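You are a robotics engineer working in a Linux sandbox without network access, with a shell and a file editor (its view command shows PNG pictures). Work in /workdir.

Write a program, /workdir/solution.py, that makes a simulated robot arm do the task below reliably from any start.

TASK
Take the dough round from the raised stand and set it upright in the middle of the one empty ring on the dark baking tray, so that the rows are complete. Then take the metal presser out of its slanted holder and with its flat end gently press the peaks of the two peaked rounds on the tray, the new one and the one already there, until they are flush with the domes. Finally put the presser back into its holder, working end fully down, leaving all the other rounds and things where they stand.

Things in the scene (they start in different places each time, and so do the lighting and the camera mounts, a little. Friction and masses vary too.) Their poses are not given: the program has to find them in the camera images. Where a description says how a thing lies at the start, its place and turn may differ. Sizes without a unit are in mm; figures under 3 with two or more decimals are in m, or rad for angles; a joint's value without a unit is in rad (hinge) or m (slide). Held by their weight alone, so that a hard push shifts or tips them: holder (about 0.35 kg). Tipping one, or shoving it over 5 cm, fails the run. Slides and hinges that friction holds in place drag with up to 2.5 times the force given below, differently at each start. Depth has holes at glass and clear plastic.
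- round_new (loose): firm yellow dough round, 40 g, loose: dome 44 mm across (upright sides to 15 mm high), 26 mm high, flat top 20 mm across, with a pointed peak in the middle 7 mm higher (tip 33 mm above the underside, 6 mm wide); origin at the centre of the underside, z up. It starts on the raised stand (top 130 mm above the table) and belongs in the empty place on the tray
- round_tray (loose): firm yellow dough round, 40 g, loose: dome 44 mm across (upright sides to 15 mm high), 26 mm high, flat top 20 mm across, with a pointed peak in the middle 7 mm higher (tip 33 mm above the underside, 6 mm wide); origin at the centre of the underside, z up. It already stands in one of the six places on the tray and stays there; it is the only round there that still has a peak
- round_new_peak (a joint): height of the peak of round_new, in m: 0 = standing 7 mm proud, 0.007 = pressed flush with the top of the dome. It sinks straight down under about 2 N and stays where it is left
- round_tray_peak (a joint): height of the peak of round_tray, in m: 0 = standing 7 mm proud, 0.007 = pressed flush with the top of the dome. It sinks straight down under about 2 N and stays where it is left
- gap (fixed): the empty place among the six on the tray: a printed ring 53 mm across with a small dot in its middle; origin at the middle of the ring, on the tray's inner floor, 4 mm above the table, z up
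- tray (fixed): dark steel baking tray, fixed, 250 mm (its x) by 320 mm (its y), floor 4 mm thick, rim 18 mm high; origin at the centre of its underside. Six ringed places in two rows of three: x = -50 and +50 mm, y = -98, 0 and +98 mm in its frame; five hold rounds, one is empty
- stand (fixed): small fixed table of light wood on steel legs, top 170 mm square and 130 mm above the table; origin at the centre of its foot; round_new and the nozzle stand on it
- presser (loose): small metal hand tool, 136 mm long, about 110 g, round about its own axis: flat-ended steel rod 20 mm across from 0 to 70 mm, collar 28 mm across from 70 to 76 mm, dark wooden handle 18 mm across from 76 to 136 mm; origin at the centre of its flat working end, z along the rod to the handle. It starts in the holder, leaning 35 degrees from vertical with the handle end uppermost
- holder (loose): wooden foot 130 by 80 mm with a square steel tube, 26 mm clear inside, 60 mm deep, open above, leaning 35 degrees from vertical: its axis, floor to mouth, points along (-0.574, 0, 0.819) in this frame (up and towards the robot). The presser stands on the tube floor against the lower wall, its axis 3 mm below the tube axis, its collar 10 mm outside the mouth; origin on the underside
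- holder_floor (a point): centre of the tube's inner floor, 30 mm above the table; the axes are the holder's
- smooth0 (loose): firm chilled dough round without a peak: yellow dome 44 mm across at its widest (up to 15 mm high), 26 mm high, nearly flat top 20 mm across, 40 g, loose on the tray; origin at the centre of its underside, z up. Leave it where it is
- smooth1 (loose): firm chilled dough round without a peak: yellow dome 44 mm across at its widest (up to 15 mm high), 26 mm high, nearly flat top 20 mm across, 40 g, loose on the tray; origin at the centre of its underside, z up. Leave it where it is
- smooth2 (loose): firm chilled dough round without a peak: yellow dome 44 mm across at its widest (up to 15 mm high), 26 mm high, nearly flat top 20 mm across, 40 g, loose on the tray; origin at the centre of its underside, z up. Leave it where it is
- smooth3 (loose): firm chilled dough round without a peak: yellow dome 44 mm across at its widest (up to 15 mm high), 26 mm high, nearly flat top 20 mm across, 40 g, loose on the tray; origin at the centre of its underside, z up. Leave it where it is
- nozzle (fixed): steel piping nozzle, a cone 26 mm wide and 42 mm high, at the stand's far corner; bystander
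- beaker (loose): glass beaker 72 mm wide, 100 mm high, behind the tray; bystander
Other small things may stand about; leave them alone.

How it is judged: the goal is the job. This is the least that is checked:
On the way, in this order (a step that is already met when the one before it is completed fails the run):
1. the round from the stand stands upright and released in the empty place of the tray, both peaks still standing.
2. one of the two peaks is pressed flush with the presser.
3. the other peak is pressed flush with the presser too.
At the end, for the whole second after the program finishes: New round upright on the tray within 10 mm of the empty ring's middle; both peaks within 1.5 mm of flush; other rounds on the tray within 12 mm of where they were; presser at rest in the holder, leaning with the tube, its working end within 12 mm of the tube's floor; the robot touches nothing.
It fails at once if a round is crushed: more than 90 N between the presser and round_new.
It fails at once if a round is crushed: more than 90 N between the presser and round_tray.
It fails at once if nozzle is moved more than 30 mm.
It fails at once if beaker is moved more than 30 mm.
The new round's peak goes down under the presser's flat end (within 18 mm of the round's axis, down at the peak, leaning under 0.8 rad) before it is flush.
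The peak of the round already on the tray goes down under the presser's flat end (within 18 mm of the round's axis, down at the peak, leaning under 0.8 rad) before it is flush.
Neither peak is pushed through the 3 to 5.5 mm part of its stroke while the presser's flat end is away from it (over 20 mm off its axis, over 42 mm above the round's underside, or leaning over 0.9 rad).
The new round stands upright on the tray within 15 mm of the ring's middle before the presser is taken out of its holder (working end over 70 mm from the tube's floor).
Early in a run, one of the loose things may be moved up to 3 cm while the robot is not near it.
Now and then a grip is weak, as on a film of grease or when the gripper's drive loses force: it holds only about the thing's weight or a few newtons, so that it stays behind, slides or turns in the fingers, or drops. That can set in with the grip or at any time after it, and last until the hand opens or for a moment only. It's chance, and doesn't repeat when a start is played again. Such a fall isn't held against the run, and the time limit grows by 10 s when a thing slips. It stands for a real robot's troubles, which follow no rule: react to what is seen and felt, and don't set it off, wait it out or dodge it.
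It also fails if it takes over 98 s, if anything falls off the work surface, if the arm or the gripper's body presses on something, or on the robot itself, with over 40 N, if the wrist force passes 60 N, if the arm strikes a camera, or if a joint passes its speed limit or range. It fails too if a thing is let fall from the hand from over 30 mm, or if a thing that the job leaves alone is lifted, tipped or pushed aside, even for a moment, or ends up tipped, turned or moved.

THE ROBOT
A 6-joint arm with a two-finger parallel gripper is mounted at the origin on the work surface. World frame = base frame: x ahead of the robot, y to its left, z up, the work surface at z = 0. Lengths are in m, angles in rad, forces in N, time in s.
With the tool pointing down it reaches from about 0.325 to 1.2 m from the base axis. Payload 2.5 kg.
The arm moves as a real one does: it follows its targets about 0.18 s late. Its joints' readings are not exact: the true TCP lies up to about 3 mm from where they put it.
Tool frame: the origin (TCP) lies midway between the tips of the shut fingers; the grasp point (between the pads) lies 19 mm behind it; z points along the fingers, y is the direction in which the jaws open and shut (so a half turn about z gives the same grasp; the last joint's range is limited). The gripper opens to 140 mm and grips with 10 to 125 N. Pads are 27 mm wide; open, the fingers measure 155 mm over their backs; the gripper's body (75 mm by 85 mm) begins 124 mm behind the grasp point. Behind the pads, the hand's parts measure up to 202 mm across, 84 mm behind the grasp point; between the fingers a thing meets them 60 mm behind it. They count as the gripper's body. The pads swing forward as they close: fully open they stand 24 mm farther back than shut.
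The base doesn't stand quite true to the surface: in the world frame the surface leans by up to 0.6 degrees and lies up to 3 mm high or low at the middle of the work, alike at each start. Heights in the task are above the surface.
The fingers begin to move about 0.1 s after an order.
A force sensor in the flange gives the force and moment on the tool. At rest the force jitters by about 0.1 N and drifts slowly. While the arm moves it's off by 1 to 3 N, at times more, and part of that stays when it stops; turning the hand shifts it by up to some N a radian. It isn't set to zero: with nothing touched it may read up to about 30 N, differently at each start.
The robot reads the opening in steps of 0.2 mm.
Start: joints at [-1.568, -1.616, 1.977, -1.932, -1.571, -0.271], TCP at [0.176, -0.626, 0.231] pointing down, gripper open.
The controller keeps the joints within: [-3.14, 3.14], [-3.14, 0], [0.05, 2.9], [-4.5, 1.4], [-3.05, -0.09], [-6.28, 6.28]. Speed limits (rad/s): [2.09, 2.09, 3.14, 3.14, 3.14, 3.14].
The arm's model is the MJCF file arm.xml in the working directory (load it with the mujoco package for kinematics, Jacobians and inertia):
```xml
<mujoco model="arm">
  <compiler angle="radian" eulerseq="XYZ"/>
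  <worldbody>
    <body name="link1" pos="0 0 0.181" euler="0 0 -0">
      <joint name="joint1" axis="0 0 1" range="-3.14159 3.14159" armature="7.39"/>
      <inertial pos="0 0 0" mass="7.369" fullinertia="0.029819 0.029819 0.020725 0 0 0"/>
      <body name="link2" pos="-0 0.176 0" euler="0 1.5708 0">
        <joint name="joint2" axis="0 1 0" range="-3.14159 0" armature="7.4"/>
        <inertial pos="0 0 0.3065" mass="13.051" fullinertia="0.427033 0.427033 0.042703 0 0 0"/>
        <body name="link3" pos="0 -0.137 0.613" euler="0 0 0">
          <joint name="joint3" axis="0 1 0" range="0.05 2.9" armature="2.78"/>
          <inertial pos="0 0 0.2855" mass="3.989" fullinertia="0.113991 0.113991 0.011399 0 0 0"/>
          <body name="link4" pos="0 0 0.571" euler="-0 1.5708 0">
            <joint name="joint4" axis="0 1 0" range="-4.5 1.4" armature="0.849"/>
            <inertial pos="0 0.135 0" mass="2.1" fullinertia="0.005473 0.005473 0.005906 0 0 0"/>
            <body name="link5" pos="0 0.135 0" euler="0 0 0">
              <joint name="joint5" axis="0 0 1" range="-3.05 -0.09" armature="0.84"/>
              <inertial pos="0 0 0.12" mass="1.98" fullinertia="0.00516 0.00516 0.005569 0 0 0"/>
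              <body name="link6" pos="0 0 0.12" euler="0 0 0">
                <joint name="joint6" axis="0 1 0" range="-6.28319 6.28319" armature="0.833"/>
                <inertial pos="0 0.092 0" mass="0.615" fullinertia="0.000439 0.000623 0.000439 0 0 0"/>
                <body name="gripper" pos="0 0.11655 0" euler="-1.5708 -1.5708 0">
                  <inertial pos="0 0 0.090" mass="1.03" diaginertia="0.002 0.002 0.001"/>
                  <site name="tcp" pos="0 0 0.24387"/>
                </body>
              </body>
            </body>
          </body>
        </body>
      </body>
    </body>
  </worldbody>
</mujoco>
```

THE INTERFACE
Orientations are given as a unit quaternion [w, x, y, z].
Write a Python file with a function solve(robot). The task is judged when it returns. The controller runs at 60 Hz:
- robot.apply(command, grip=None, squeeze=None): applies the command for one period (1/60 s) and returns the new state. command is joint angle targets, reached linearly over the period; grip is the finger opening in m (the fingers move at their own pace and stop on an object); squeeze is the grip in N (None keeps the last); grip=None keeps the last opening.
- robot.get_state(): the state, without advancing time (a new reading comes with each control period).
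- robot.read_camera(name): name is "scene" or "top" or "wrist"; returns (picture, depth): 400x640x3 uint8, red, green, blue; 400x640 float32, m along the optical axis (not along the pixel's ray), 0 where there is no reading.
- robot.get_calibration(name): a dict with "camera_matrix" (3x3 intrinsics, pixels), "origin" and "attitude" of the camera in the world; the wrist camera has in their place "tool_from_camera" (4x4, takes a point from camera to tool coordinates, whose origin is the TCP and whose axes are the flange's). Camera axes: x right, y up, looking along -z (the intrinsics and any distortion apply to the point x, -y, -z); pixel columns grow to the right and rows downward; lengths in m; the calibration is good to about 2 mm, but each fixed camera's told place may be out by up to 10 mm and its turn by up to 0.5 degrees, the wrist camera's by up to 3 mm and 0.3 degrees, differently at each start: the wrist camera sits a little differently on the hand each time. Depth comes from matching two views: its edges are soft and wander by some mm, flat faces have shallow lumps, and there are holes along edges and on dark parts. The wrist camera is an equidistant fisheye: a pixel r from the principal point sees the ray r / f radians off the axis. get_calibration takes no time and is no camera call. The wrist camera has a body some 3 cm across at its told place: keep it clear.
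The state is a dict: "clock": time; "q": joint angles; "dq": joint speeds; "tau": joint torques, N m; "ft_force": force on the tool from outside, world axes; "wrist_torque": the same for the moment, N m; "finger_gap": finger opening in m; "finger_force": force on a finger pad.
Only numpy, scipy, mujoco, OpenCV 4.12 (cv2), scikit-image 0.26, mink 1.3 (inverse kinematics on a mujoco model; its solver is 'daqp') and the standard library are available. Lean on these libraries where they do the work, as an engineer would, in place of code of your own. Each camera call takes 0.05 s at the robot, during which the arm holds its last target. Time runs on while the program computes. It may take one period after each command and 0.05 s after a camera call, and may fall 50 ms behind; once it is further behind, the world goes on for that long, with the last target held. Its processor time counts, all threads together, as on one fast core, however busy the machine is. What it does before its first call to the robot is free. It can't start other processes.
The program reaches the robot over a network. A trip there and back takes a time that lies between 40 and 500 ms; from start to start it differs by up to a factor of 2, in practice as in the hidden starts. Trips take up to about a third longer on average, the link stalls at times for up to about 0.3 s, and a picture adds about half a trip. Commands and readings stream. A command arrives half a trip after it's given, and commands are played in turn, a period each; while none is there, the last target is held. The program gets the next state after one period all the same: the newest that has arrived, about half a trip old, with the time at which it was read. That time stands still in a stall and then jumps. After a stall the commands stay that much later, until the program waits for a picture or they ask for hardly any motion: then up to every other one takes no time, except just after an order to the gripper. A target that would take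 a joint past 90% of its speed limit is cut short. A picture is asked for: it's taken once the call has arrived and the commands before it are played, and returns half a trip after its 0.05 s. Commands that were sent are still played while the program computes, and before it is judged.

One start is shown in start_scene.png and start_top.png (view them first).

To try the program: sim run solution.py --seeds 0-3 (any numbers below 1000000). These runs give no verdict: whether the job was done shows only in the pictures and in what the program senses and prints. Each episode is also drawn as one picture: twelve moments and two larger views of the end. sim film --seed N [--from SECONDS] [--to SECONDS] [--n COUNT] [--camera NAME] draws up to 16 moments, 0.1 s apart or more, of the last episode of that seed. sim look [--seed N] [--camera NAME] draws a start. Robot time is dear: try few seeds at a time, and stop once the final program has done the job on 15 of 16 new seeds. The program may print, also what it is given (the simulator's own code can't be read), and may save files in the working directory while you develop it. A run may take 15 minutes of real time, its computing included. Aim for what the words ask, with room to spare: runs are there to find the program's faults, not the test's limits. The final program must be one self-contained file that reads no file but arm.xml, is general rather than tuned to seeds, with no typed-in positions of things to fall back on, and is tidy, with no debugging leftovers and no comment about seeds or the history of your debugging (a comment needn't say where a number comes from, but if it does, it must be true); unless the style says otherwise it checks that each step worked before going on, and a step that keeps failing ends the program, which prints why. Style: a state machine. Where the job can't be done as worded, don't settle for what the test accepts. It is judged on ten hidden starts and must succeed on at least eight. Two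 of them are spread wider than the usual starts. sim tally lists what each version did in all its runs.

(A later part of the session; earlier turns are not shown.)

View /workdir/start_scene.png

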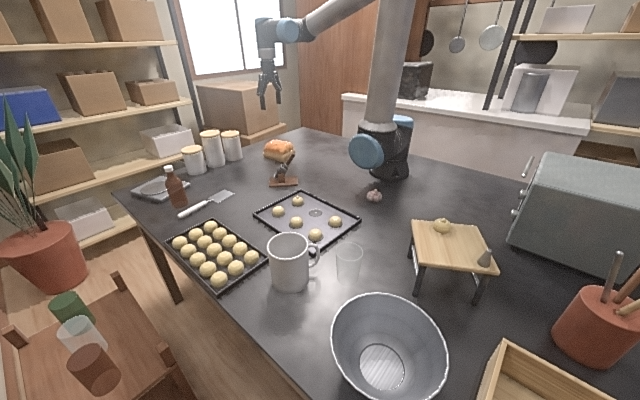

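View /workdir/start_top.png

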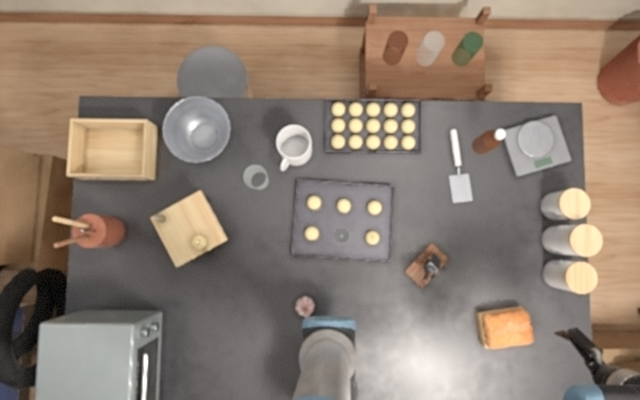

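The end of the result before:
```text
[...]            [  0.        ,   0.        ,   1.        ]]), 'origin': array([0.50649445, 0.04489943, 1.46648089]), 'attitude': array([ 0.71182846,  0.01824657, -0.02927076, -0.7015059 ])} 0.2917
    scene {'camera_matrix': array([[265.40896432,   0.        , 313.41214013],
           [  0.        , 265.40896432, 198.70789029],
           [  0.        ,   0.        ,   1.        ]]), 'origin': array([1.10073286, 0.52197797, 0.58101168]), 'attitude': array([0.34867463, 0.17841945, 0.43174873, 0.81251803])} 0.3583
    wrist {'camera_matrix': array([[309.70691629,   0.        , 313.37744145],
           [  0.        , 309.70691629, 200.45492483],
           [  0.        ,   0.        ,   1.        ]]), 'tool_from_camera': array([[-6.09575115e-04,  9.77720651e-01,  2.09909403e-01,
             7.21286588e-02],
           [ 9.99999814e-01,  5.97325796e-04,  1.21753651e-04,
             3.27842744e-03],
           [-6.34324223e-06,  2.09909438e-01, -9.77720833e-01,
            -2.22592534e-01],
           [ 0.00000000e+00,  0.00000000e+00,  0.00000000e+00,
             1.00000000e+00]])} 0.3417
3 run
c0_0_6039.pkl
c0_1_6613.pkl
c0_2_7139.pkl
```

```bash
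cd /workdir; cat > an0.py <<'E'
import numpy as np,cv2,pickle,glob
from scipy.spatial.transform import Rotation as Ro
rows=[]
for f in sorted(glob.glob('data/c0_*')):
    d=pickle.load(open(f,'rb'))
    im,z,c=d['top'];K=c['camera_matrix'];R=Ro.from_quat(c['attitude'],scalar_first=True).as_matrix()
    v,u=np.mgrid[:400,:640]
    P=np.stack([(u-K[0,2])/K[0,0]*z,-(v-K[1,2])/K[1,1]*z,-z],-1)@R.T+c['origin']
    h=cv2.applyColorMap(np.clip((P[...,2]+.02)/.18*255,0,255).astype('u1'),cv2.COLORMAP_TURBO);h[z==0]=0
    cr=lambda a:cv2.resize(a[130:320,130:500],None,fx=2.2,fy=2.2,interpolation=cv2.INTER_NEAREST)
    rows.append(np.hstack([cr(im[...,::-1]),cr(h)]))
    print(P[290,230],P[200,260],P[300,400],P[235,342],P[240,200],P[265,425])
cv2.imwrite('m.png',np.vstack(rows))
E
python an0.py
```

View /workdir/m.png

```text
[ 0.2980048   0.35514373 -0.00269876] [ 0.59429947  0.25459167 -0.01318617] [ 0.25371675 -0.20507518 -0.01159872] [ 0.47136932 -0.01862491 -0.01086457] [0.46664042 0.41792589 0.12232134] [ 0.3663064  -0.29256472 -0.01632336]
[0.30361354 0.31987798 0.02391898] [0.59826938 0.23100163 0.01367689] [ 0.27533272 -0.23650148  0.00743498] [ 0.48634932 -0.04242365  0.01326391] [0.46710578 0.39290798 0.13546754] [0.50649445 0.04489943 1.46648089]
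[0.30789778 0.32636514 0.00303605] [0.591684   0.2094397  0.13298924] [ 0.27105472 -0.22373521  0.00597935] [ 0.48227079 -0.03901013  0.00977877] [0.47072199 0.42309819 0.00933473] [ 0.38212789 -0.30791157  0.00245478]
```

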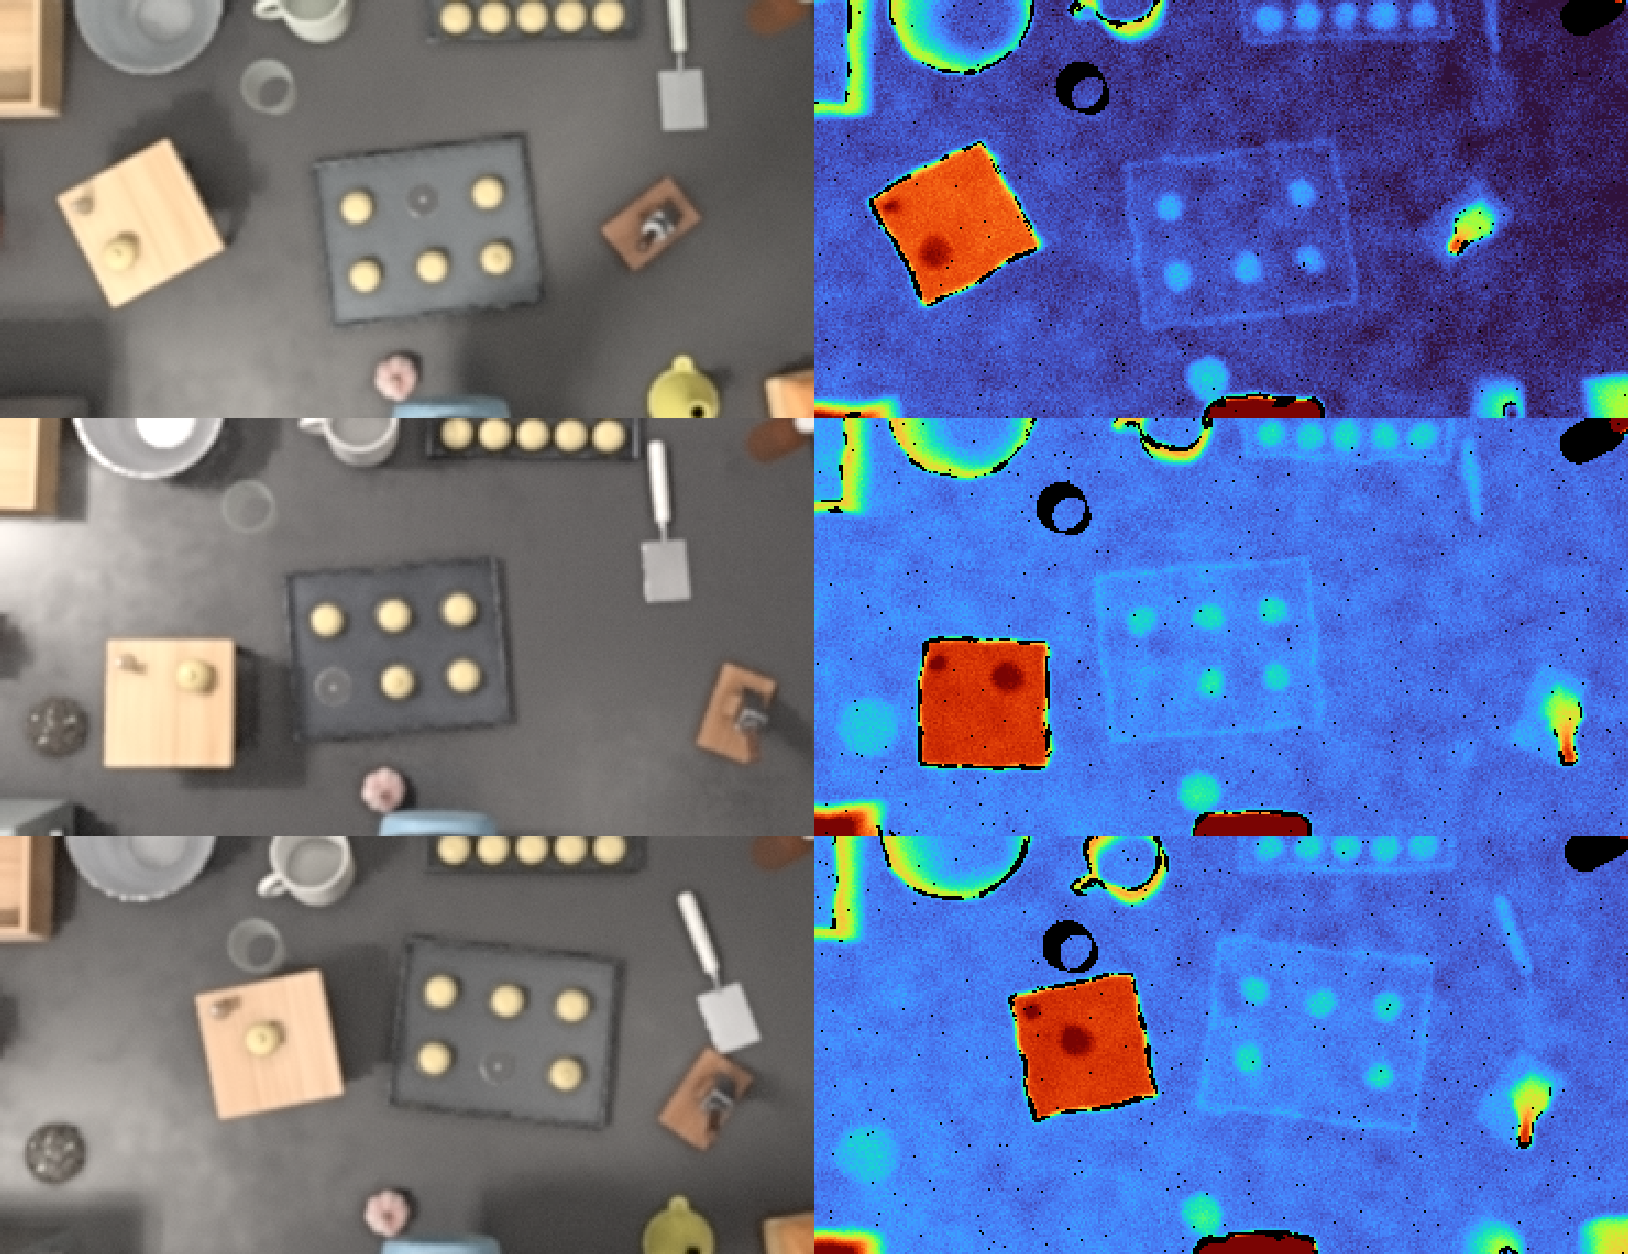

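```bash
cd /workdir; cat > base0.py <<'E'
import numpy as np, cv2, mujoco, mink, pickle, time
from scipy.spatial.transform import Rotation, Slerp
from scipy import ndimage
DT=1/60
def pose(R,p):
    T=np.eye(4);T[:3,:3]=R;T[:3,3]=p;return T
def down(yaw,lean=0.):
    return (Rotation.from_euler('z',yaw)*Rotation.from_euler('y',lean)).as_matrix()@np.diag([1.,-1,-1])
class Arm:
    def __init__(s):
        s.model=mujoco.MjModel.from_xml_path('arm.xml');s.cfg=mink.Configuration(s.model)
        s.task=mink.FrameTask('tcp','site',1.,1.)
    def fk(s,q):
        s.cfg.update(q);return s.cfg.get_transform_frame_to_world('tcp','site').as_matrix()
    def ik(s,T,q):
        s.cfg.update(q);s.task.set_target(mink.SE3.from_matrix(T))
        for _ in range(20):
            v=mink.solve_ik(s.cfg,[s.task],1.,'daqp',damping=1e-8);s.cfg.integrate_inplace(v,1.)
            if np.abs(v).max()<1e-4:break
        return s.cfg.q.copy()
def top_cloud(im,z,c):
    K=c['camera_matrix'];R=Rotation.from_quat(c['attitude'],scalar_first=True).as_matrix()
    v,u=np.mgrid[:400,:640]
    return np.stack([(u-K[0,2])/K[0,0]*z,-(v-K[1,2])/K[1,1]*z,-z],-1)@R.T+c['origin']
E
cat > cap1.py <<'E'
exec(open('/workdir/base0.py').read())
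def solve(robot):
    A=Arm();log=[];pics=[]
    st=robot.get_state();q=st['q'].copy()
    top=robot.read_camera('top')+(robot.get_calibration('top'),)
    cal=robot.get_calibration('wrist')
    def go(T,dur,grip=None):
        nonlocal q
        T0=A.fk(q);sl=Slerp([0,1],Rotation.from_matrix([T0[:3,:3],T[:3,:3]]));n=int(dur*60)
        for i in range(1,n+1):
            u=i/n;u=u**3*(10-15*u+6*u*u)
            q=A.ik(pose(sl(u).as_matrix(),T0[:3,3]+(T[:3,3]-T0[:3,3])*u),q)
            log.append((q,robot.apply(q,grip=grip)))
    def snap(name):
        for i in range(24):log.append((q,robot.apply(q)))
        im,z=robot.read_camera('wrist');s=robot.get_state()
        pics.append((name,im,z,A.fk(s['q']),A.fk(q),s))
    print(A.fk(q))
    h=np.array([.47,-.31]);yaw=-0.9
    e=np.array([np.cos(yaw),np.sin(yaw)])
    go(pose(down(yaw),[*(h-.03*e),.25]),2);snap('h1')
    go(pose(down(yaw),[*(h-.05*e),.17]),1,.06);snap('h2')
    go(pose(down(yaw+1.57),[*(h-.03*e),.17]),2,.14);snap('h3')
    go(pose(down(0),[.46,0.,.15]),2);snap('t1')
    go(pose(down(0),[.46,0.,.07]),1);snap('t2')
    go(pose(down(0,.6),[.50,0.,.10]),1.5);snap('t3')
    go(pose(down(0),[.46,0.1,.25]),1.5)
    go(pose(down(0.7),[.43,0.40,.23]),1.5);snap('s1')
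    go(pose(down(0.7),[.43,0.40,.21]),1.5,0.);snap('s2')
    pickle.dump(dict(top=top,cal=cal,pics=pics,log=log),open('/workdir/data/c1.pkl','wb'))
E
sim run cap1.py --seeds 1
cat > an1.py <<'E'
exec(open('/workdir/base0.py').read())
d=pickle.load(open('data/c1.pkl','rb'));cal=d['cal'];K=cal['camera_matrix']
v,u=np.mgrid[:400,:640];x=(u-K[0,2])/K[0,0];y=(v-K[1,2])/K[1,1];r=np.hypot(x,y);t=np.tan(r)/r
ray=np.stack([x*t,-y*t,-np.ones_like(x)],-1)
rows=[]
for n,im,z,T,Tc,s in d['pics']:
    C=T@cal['tool_from_camera'];P=(ray*z[...,None])@C[:3,:3].T+C[:3,3]
    print(n,(T-Tc)[:3,3]*1e3,s['finger_gap'],s['clock'])
    lo,hi={'h':(-.01,.16),'t':(-.01,.05),'s':(.12,.18)}[n[0]]
    h=cv2.applyColorMap(np.clip((P[...,2]-lo)/(hi-lo)*255,0,255).astype('u1'),cv2.COLORMAP_TURBO);h[z==0]=0
    rows.append(np.hstack([im[...,::-1],h]))
cv2.imwrite('m.png',np.vstack(rows[:4]));cv2.imwrite('m2.png',np.vstack(rows[4:]))
E
python an1.py
```

View /workdir/m.png

View /workdir/m2.png

```text
seed 1: ran (21.32 s, 0.07 s of it while the program computed)
  peaks (forces smoothed over 0.04 s; joint_speed as a share of its limit): {'wrist_N': 1.17, 'joint_speed': 0.46}
  printed:
    [[ 2.70388447e-01 -9.62751312e-01 -4.20951904e-06  1.75750735e-01]
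     [-9.62751312e-01 -2.70388447e-01  2.16007233e-06 -6.25804341e-01]
     [-3.21781778e-06  3.46866137e-06 -1.00000000e+00  2.31203420e-01]
     [ 0.00000000e+00  0.00000000e+00  0.00000000e+00  1.00000000e+00]]
seed 1 drawn, picture: /workdir/pics/film_4_1.png
1 run
h1 [-0.01568088 -0.01969754 -0.00180873] 0.13992 2.8917
h2 [0.00651908 0.00125472 0.0188535 ] 0.060016 4.6
h3 [9.73791500e-05 3.58698294e-03 4.13735096e-03] 0.13992 7.2917
t1 [-0.00706313 -0.00360463 -0.00276909] 0.13992 9.9917
t2 [-0.00532256 -0.00012825  0.00365289] 0.13992 11.7583
t3 [-0.00558287  0.00972453 -0.00911958] 0.13992 13.9583
s1 [-0.00538025 -0.01637882  0.00286777] 0.13992 17.6667
s2 [-0.00780478  0.00091199 -0.00061379] 0.0 19.875
```

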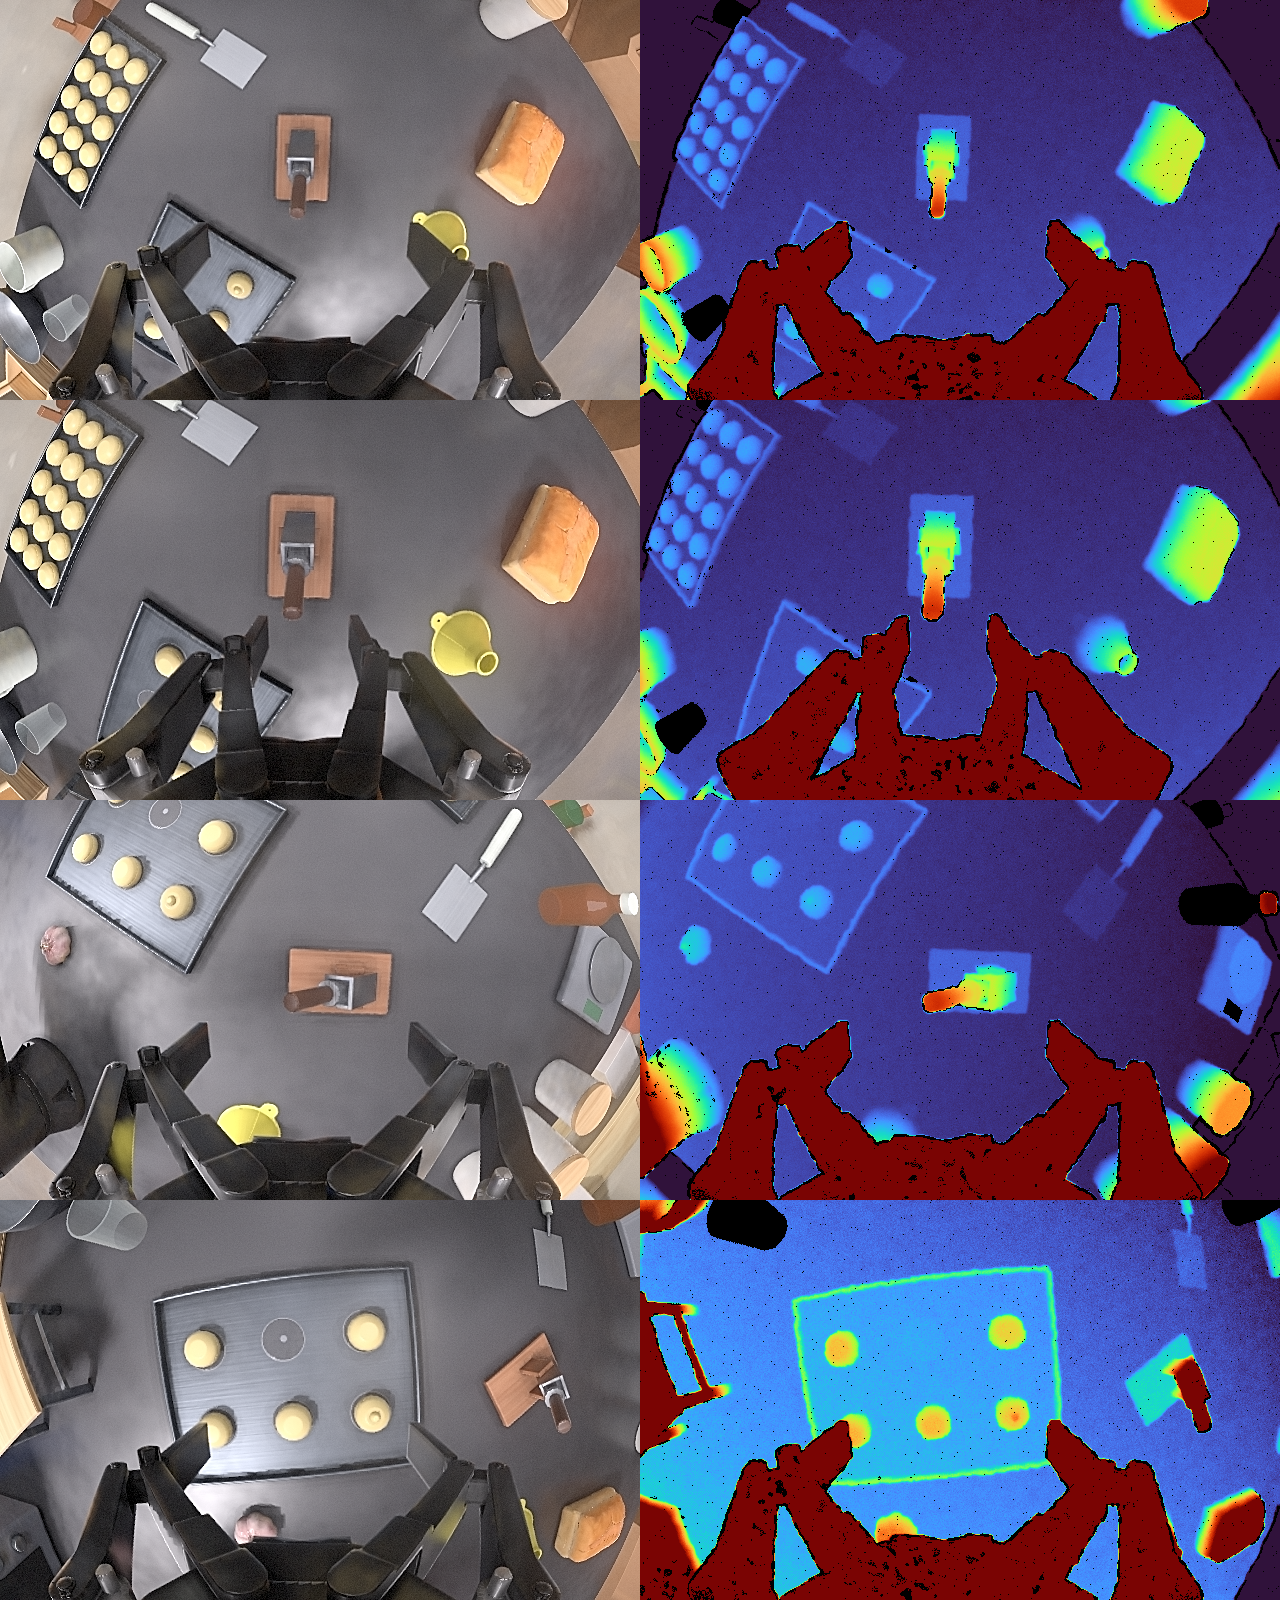

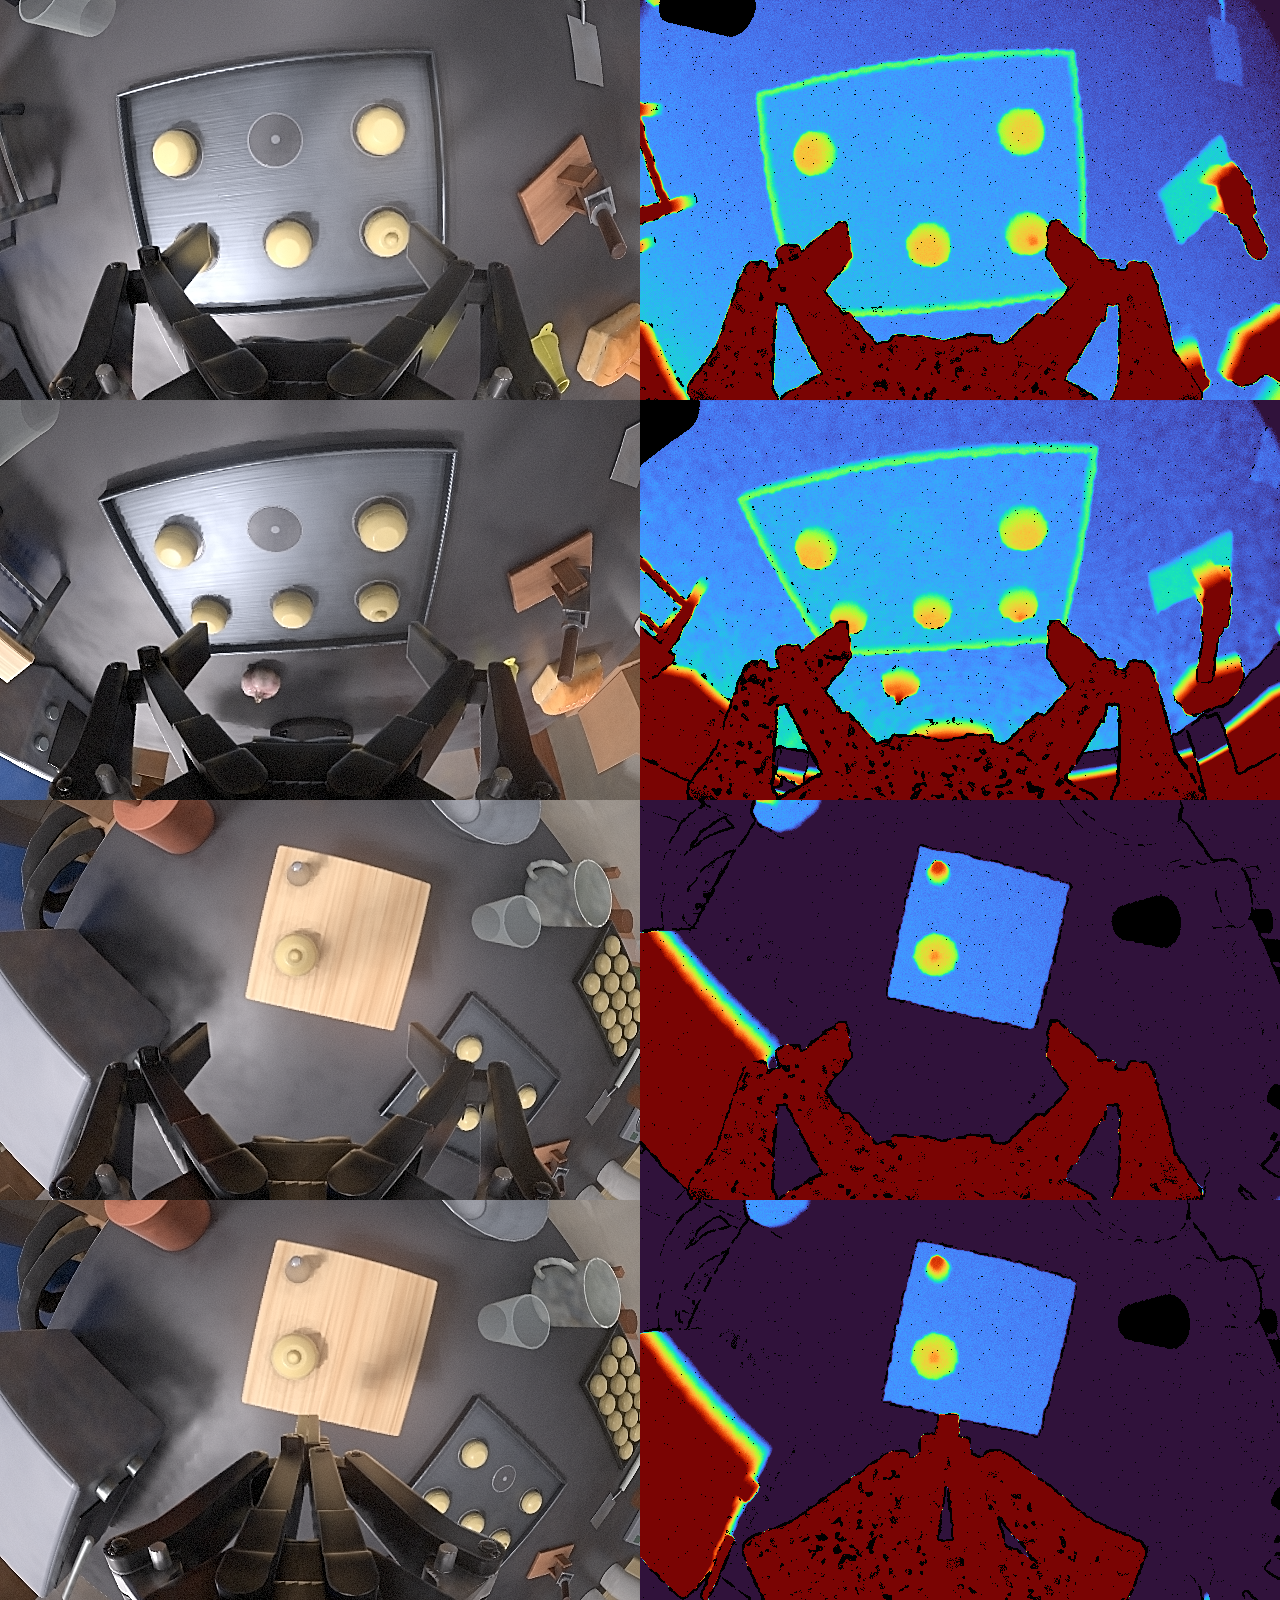

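```bash
cd /workdir; python -c "import matplotlib" ; cat > an2.py <<'E'
exec(open('/workdir/base0.py').read())
d=pickle.load(open('data/c1.pkl','rb'));cal=d['cal'];K=cal['camera_matrix']
v,u=np.mgrid[:400,:640];x=(u-K[0,2])/K[0,0];y=(v-K[1,2])/K[1,1];r=np.hypot(x,y);t=np.tan(r)/r
ray=np.stack([x*t,-y*t,-np.ones_like(x)],-1)
def scat(a,b,col,s=3500,o=(.1,.17),size=(640,700)):
    I=np.full((*size,3),255,'u1')
    for k in range(-20,20):
        cv2.line(I,(int((k*.01+o[0])*s),0),(int((k*.01+o[0])*s),999),(120,)*3 if k%5==0 else (225,)*3)
        cv2.line(I,(0,int((o[1]-k*.01)*s)),(999,int((o[1]-k*.01)*s)),(120,)*3 if k%5==0 else (225,)*3)
    for p,q,c in zip(a,b,col): cv2.circle(I,(int((p+o[0])*s),int((o[1]-q)*s)),1,[int(i) for i in c[::-1]],-1)
    return I
out=[];out2=[]
for n,im,z,T,Tc,s in d['pics']:
    if n not in('h1','h2','h3','t2'):continue
    C=T@cal['tool_from_camera'];P=(ray*z[...,None])@C[:3,:3].T+C[:3,3]
    rr=np.hypot(P[...,0]-.47,P[...,1]+.31)
    m=(z>0)&(rr<.12)&(P[...,2]<.15)
    g=m&(rr>.09)&(P[...,2]<.008);pl=np.linalg.lstsq(np.c_[P[g][:,:2],np.ones(g.sum())],P[g][:,2],rcond=None)[0]
    P[...,2]-=P[...,:2]@pl[:2]+pl[2]
    f=m&(P[...,2]>.006)&(P[...,2]<.016)&(rr<.095)&(im[...,0]>1.2*im[...,2])
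    rect=cv2.minAreaRect((P[f][:,:2]*1000).astype('f4'));print(n,pl,pl@[.47,-.31,1],rect,np.median(P[f][:,2]))
    if n=='h1':
        c=np.array(rect[0])/1000;a=np.radians(rect[2]+(0 if rect[1][0]>rect[1][1] else 90));
        if np.cos(a+.9)<0:a+=np.pi
    Q=(P[m]-[*c,0])@Rotation.from_euler('z',a).as_matrix();k=np.abs(Q[:,1])<.018
    out.append(scat(Q[k,0],Q[k,2],im[m][k]));k=np.argsort(Q[:,2]);out2.append(scat(Q[k,0],Q[k,1],im[m][k],o=(.1,.05),size=(350,700)))
cv2.imwrite('m.png',np.vstack([np.hstack(out[1:]),np.hstack(out2[1:])]))
cv2.imwrite('m2.png',np.hstack([cv2.resize(d['pics'][1][1][80:240,240:380,::-1],None,fx=5,fy=5,interpolation=cv2.INTER_CUBIC),cv2.resize(d['pics'][2][1][100:260,270:410,::-1],None,fx=5,fy=5,interpolation=cv2.INTER_CUBIC)]))
for i in range(0,len(d['log']),20):
    s=d['log'][i][1];print(round(s['clock'],2),s['ft_force'].round(2),np.abs(s['dq']).max().round(2),s['finger_gap'],s['finger_force'])
E
python an2.py
```

View /workdir/m.png

View /workdir/m2.png

```text
h1 [-0.00872833  0.00989539  0.00480657] -0.002363316609349025 ((485.3498840332031, -307.4040832519531), (81.29082489013672, 132.2642822265625), 35.94362258911133) 0.011596694549547478
h2 [-0.00961071  0.01039178  0.00501403] -0.0027244584085014565 ((486.0998840332031, -307.6295166015625), (80.78536987304688, 133.9265899658203), 36.48554229736328) 0.011631847245768835
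h3 [-0.00987599  0.00890261  0.00472897] -0.002672550958173598 ((483.87896728515625, -306.8550720214844), (81.72086334228516, 131.3131561279297), 36.26079559326172) 0.011699930901354903
t2 [-0.0120446   0.00721546  0.00422004] -0.0036777124928634207 ((479.926025390625, -314.8183288574219), (100.1773910522461, 137.91168212890625), 36.3676872253418) 0.011562859765362032
0.23 [ 1.44 -9.01 -3.86] 0.0 0.13992 0.0
0.54 [ 1.51 -8.49 -3.98] 0.0 0.13992 0.0
0.87 [ 0.55 -9.34 -4.48] 0.1 0.13992 0.0
1.23 [ 0.4  -8.73 -4.03] 0.38 0.13992 0.0
1.57 [ 1.34 -7.43 -4.85] 0.62 0.13992 0.0
1.87 [ 1.84 -6.85  0.1 ] 0.62 0.13992 0.0
2.23 [ 4.84 -6.53 -4.55] 0.27 0.13992 0.0
2.56 [ 2.3  -6.97 -4.36] 0.02 0.13992 0.0
3.18 [ 2.26 -7.27 -4.24] 0.0 0.135872 0.0
3.51 [ 1.64 -7.47 -3.11] 0.15 0.060368 0.0
3.85 [ 2.95 -6.89 -5.  ] 0.25 0.060016 0.0
4.17 [ 2.54 -7.53 -4.11] 0.04 0.060016 0.0
4.8 [ 2.56 -7.18 -3.86] 0.0 0.060016 0.0
5.14 [ 2.67 -7.7  -3.04] 0.21 0.12408 0.0
5.48 [ 2.54 -6.39 -3.96] 0.8 0.13992 0.0
5.82 [ 2.13 -5.18 -4.89] 1.36 0.13992 0.0
6.14 [ 2.71 -2.85 -3.68] 1.36 0.13992 0.0
6.48 [ 1.78 -2.8  -4.74] 0.81 0.13992 0.0
6.8 [ 0.72 -1.85 -4.91] 0.18 0.13992 0.0
7.43 [ 1.47 -1.91 -3.61] 0.0 0.13992 0.0
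7.79 [ 0.63 -3.28 -3.32] 0.09 0.13992 0.0
8.12 [ 1.4  -2.86 -3.51] 0.46 0.13992 0.0
8.46 [ 2.06 -3.23 -4.63] 0.94 0.13992 0.0
8.79 [ 3.24 -3.64 -4.62] 1.08 0.13992 0.0
9.11 [ 2.33 -4.29 -3.94] 0.77 0.13992 0.0
9.46 [ 2.61 -3.56 -4.85] 0.19 0.13992 0.0
10.08 [ 2.82 -4.35 -3.46] 0.0 0.13992 0.0
10.43 [ 2.68 -4.22 -2.88] 0.06 0.13992 0.0
10.76 [ 1.89 -3.51 -4.39] 0.33 0.13992 0.0
11.07 [ 1.72 -4.02 -3.53] 0.24 0.13992 0.0
11.78 [ 3.04 -4.16 -3.72] 0.0 0.13992 0.0
12.09 [ 3.01 -4.48 -3.78] 0.01 0.13992 0.0
12.42 [ 1.72 -4.87 -3.16] 0.35 0.13992 0.0
12.77 [ 1.97 -5.35 -3.63] 0.75 0.13992 0.0
13.08 [ 3.36 -3.06 -5.93] 0.65 0.13992 0.0
13.44 [ 3.42 -4.81 -6.8 ] 0.17 0.13992 0.0
14.07 [ 3.72 -3.72 -6.48] 0.0 0.13992 0.0
14.39 [ 3.96 -4.43 -6.94] 0.06 0.13992 0.0
14.74 [ 4.05 -5.38 -6.17] 0.5 0.13992 0.0
15.06 [ 4.23 -3.44 -4.72] 0.68 0.13992 0.0
15.41 [ 3.33 -4.28 -2.94] 0.43 0.13992 0.0
15.73 [ 2.49 -3.54 -4.41] 0.05 0.13992 0.0
16.07 [ 1.95 -6.53 -5.18] 0.26 0.13992 0.0
16.4 [ 2.51 -3.54 -3.48] 0.71 0.13992 0.0
16.73 [ 2.16 -0.61 -4.22] 0.65 0.13992 0.0
17.07 [ 0.73 -1.76 -4.95] 0.22 0.13992 0.0
17.72 [ 1.22 -2.4  -4.13] 0.0 0.13992 0.0
18.02 [ 1.34 -2.4  -4.4 ] 0.0 0.11968 0.0
18.38 [ 1.25 -2.72 -3.32] 0.03 0.032208 0.0
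18.69 [ 1.62 -2.64 -3.69] 0.05 0.0 0.0
19.03 [ 0.63 -2.74 -3.45] 0.04 0.0 0.0
19.37 [ 1.1  -2.8  -3.91] 0.01 0.0 0.0
Traceback (most recent call last):
  File "<string>", line 1, in <module>
    import matplotlib
ModuleNotFoundError: No module named 'matplotlib'
```

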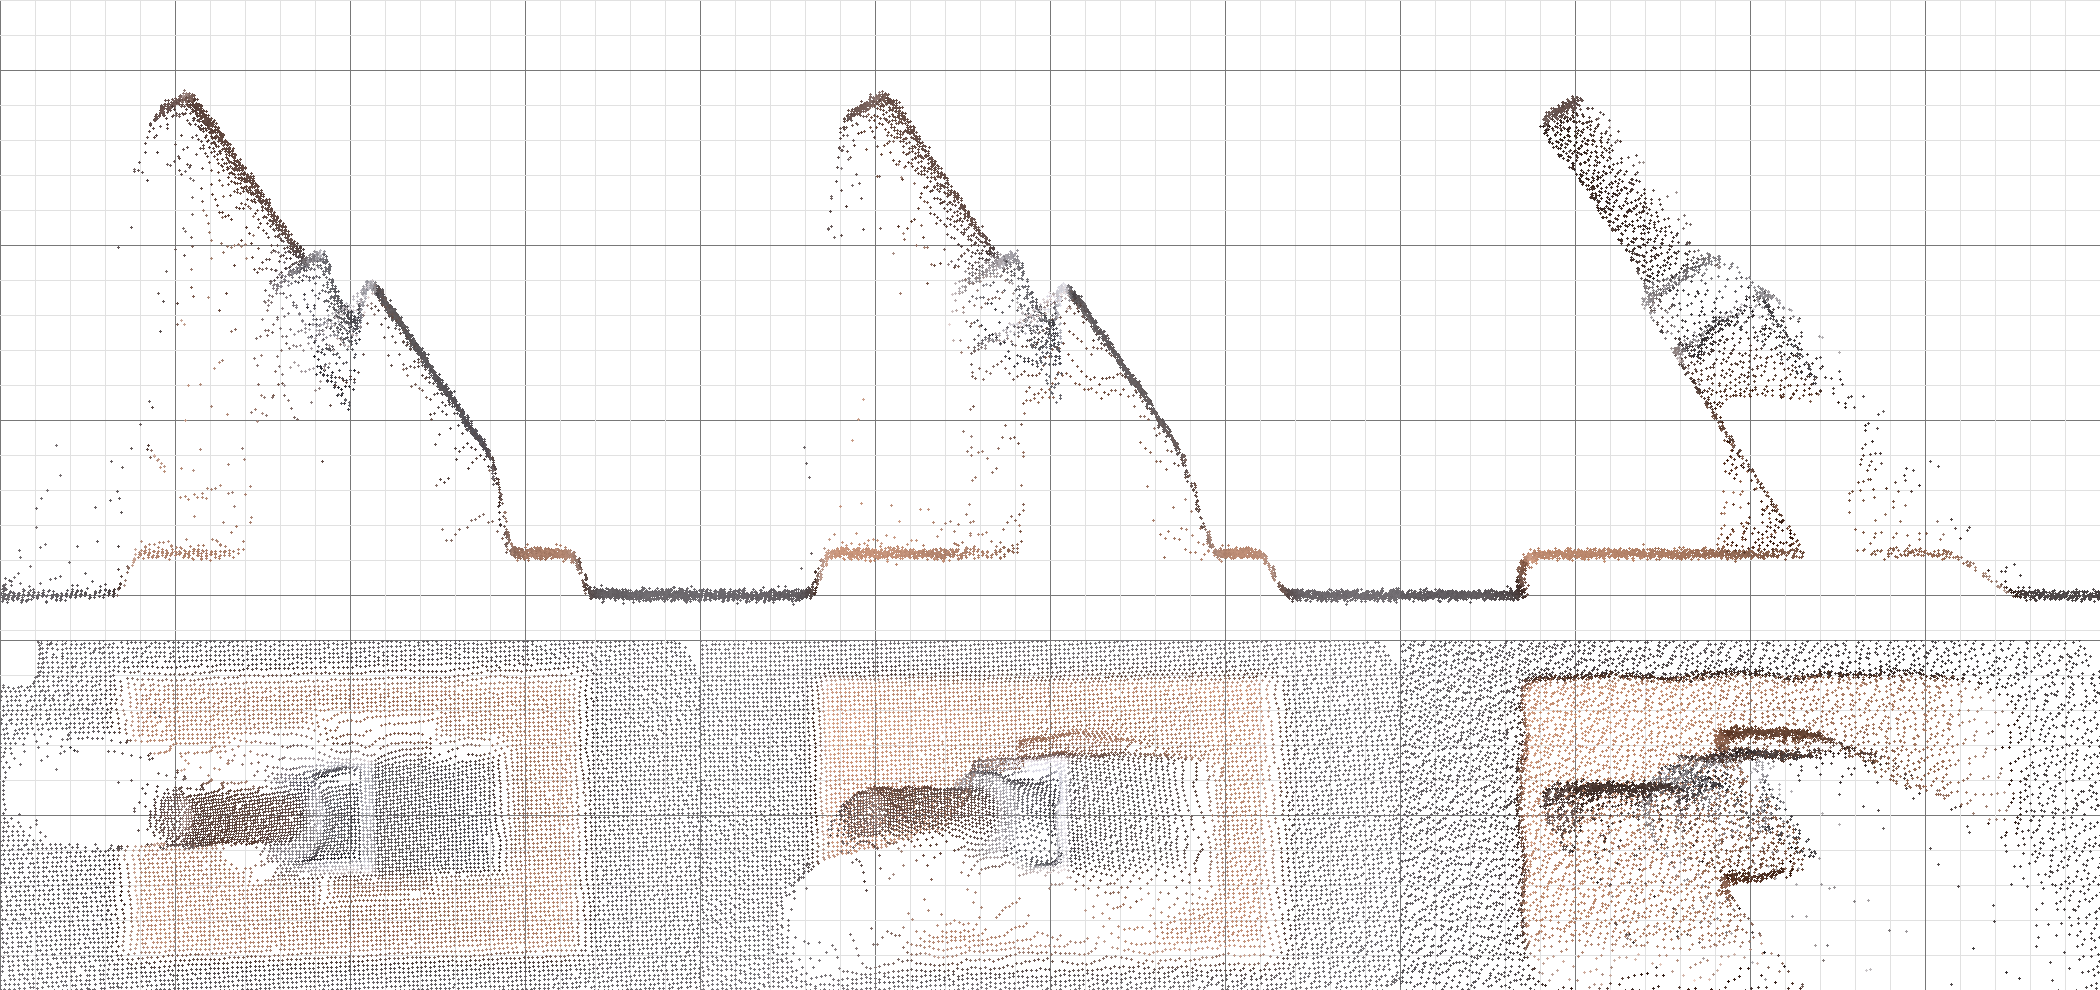

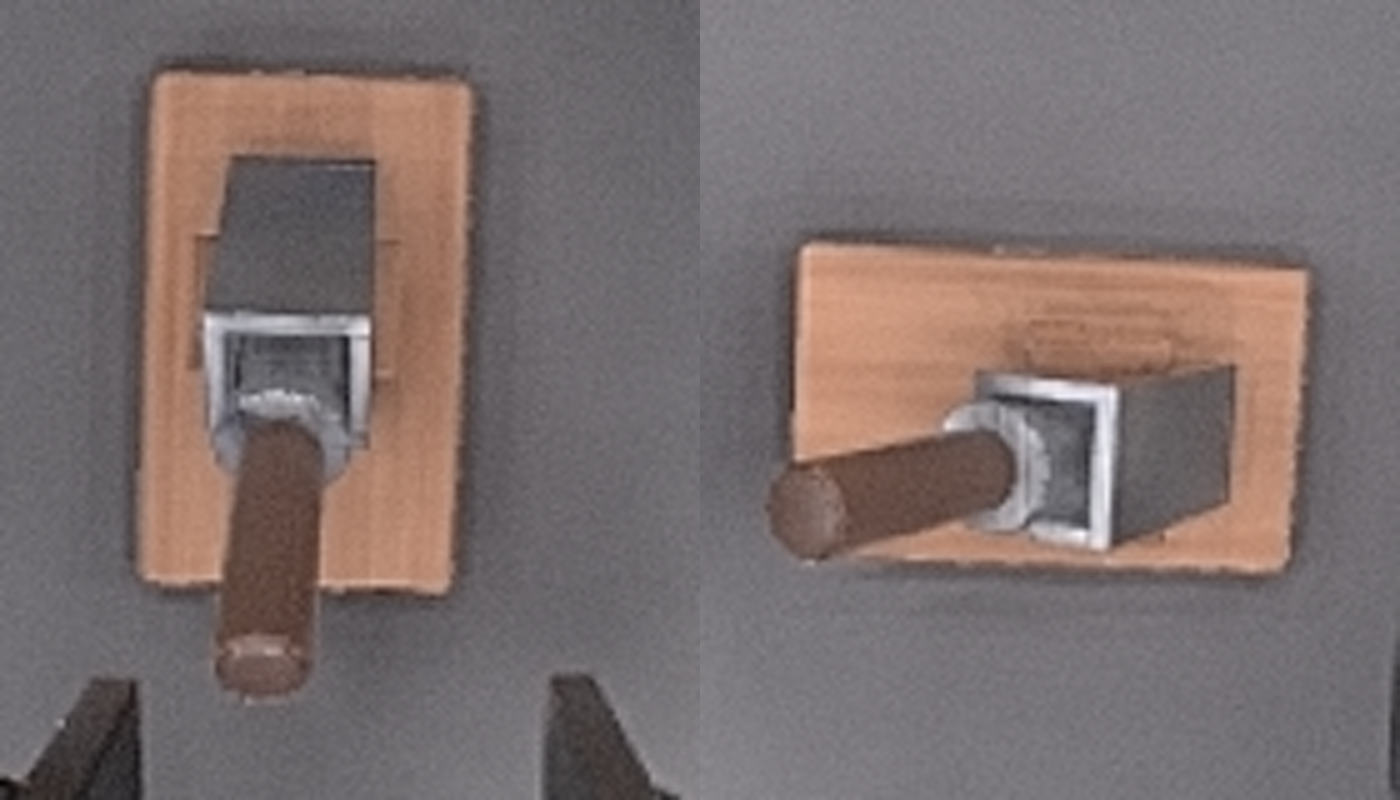

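```bash
cd /workdir; cat > an3.py <<'E'
exec(open('an2.py').read().split('out=[]')[0])
out=[]
for n,im,z,T,Tc,s in d['pics']:
    C=cal['tool_from_camera'];Q=(ray*z[...,None])@C[:3,:3].T+C[:3,3];P=Q@T[:3,:3].T+T[:3,3]
    if n in('h1','h2','s2'):
        m=(z>0)&(Q[...,2]<.01)
        out.append(np.vstack([scat(Q[m][:,1],Q[m][:,2],im[m],s=3000,o=(.11,.01),size=(520,660)),scat(Q[m][:,0],Q[m][:,2],im[m],s=3000,o=(.11,.01),size=(520,660))]))
    if n=='s2':
        m=(P[...,2]>.135)&(P[...,2]<.17)&(np.hypot(u-295,v-157)<35);c=P[m].mean(0)
        rr=np.hypot(*(P[...,:2]-c[:2]).transpose(2,0,1));z0=np.median(P[(rr>.028)&(rr<.034)&(z>0)][:,2]);print(z0)
        for k in range(26):
            w=P[(z>0)&(rr>k*.001)&(rr<k*.001+.001)][:,2]-z0;print(k+.5,np.percentile(w*1e3,[20,50,80]).round(1))
cv2.imwrite('m.png',np.hstack(out))
E
python an3.py
```

View /workdir/m.png

```text
0.37507954061916626
0.5 [-212.6 -211.6 -211.2]
1.5 [-212.5 -212.  -211.9]
2.5 [-212.6 -212.1 -211.7]
3.5 [-214.  -213.  -212.4]
4.5 [-215.5 -214.5 -213.6]
5.5 [-216.9 -216.1 -215.1]
6.5 [-218.5 -217.4 -216.6]
7.5 [-218.7 -218.  -217.4]
8.5 [-219.  -218.5 -217.9]
9.5 [-219.2 -218.5 -217.8]
10.5 [-219.3 -218.5 -218.1]
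11.5 [-219.8 -219.2 -218.6]
12.5 [-220.6 -219.8 -219. ]
13.5 [-221.2 -220.4 -219.8]
14.5 [-221.8 -221.2 -220.3]
15.5 [-222.7 -221.9 -220.9]
16.5 [-223.4 -222.5 -221.9]
17.5 [-224.5 -223.7 -222.6]
18.5 [-226.2 -225.  -223.9]
19.5 [-228.2 -226.5 -225.1]
20.5 [-232.9 -229.  -227.1]
21.5 [-239.  -233.9 -229.7]
22.5 [-243.3 -240.3 -233.8]
23.5 [-244.4 -243.3 -239.2]
24.5 [-244.8 -243.9 -242.4]
25.5 [-245.  -244.2 -243.2]
```

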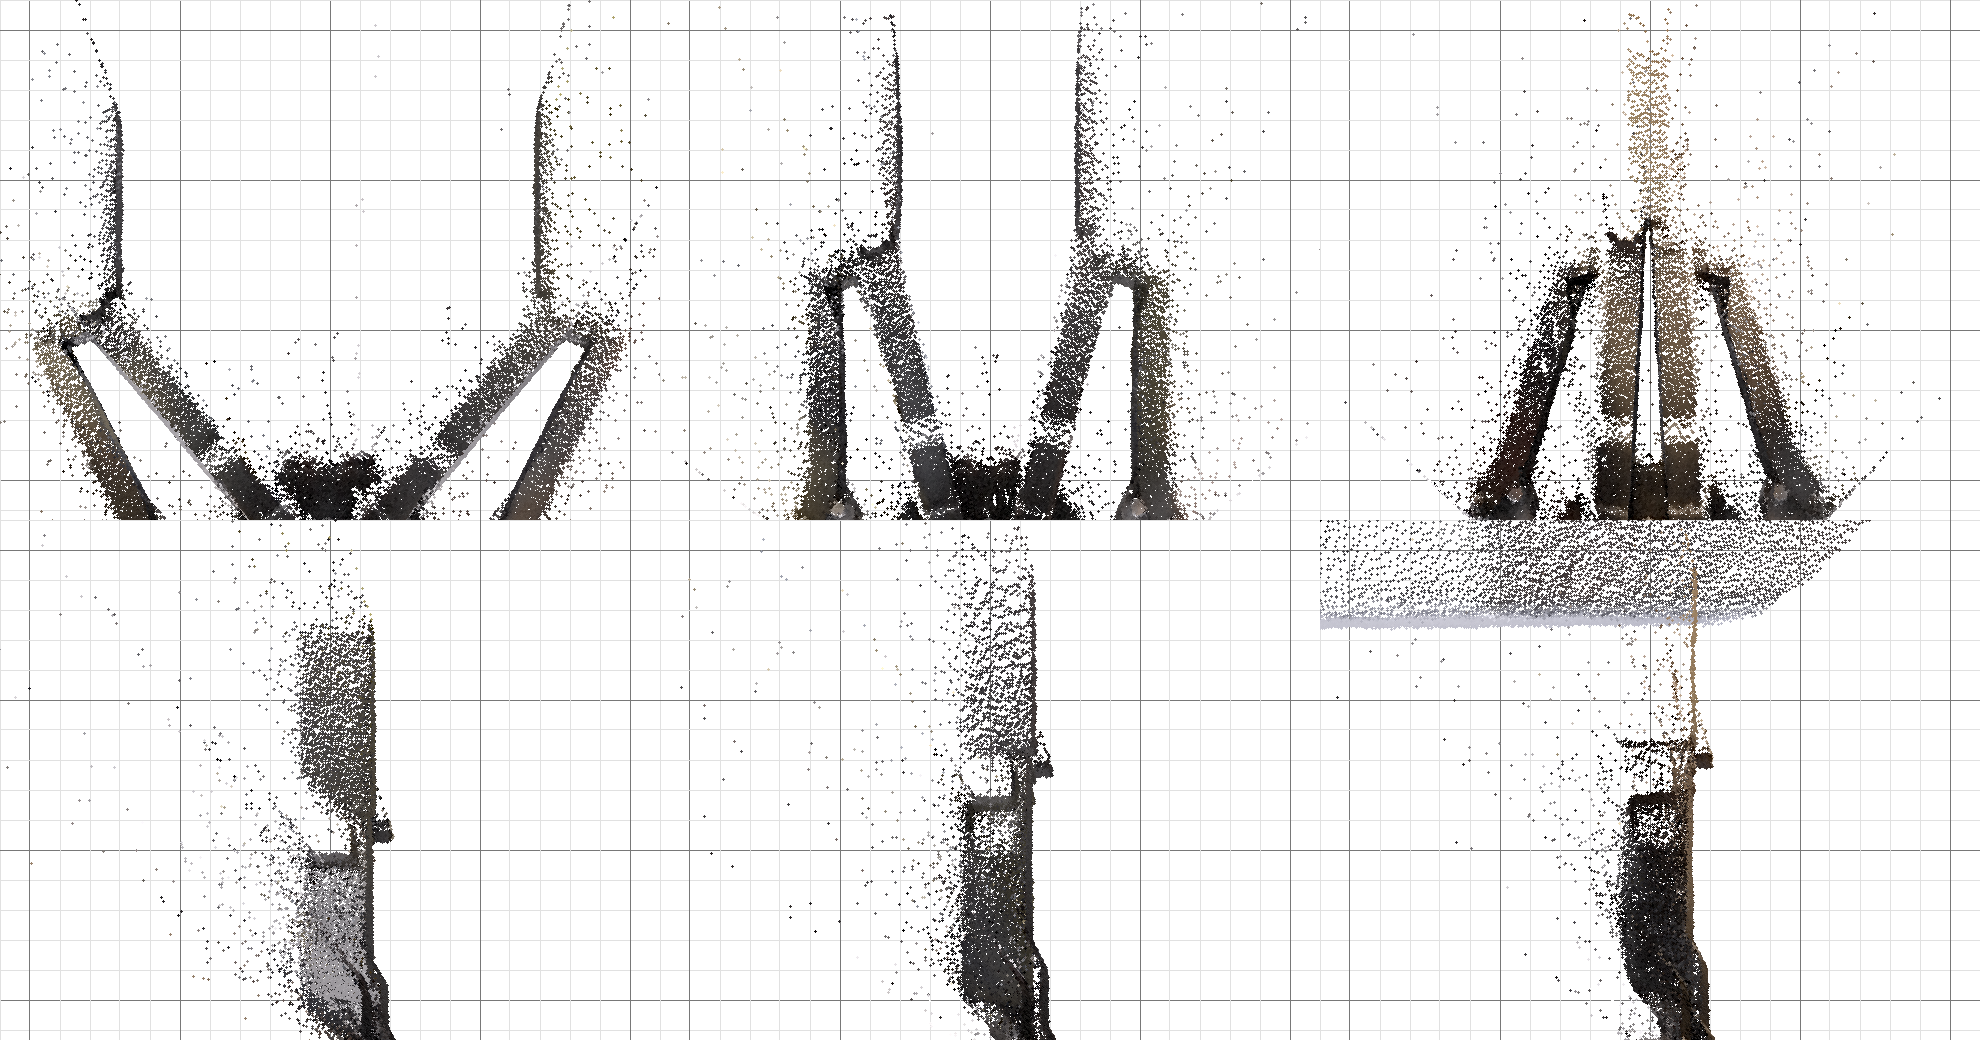

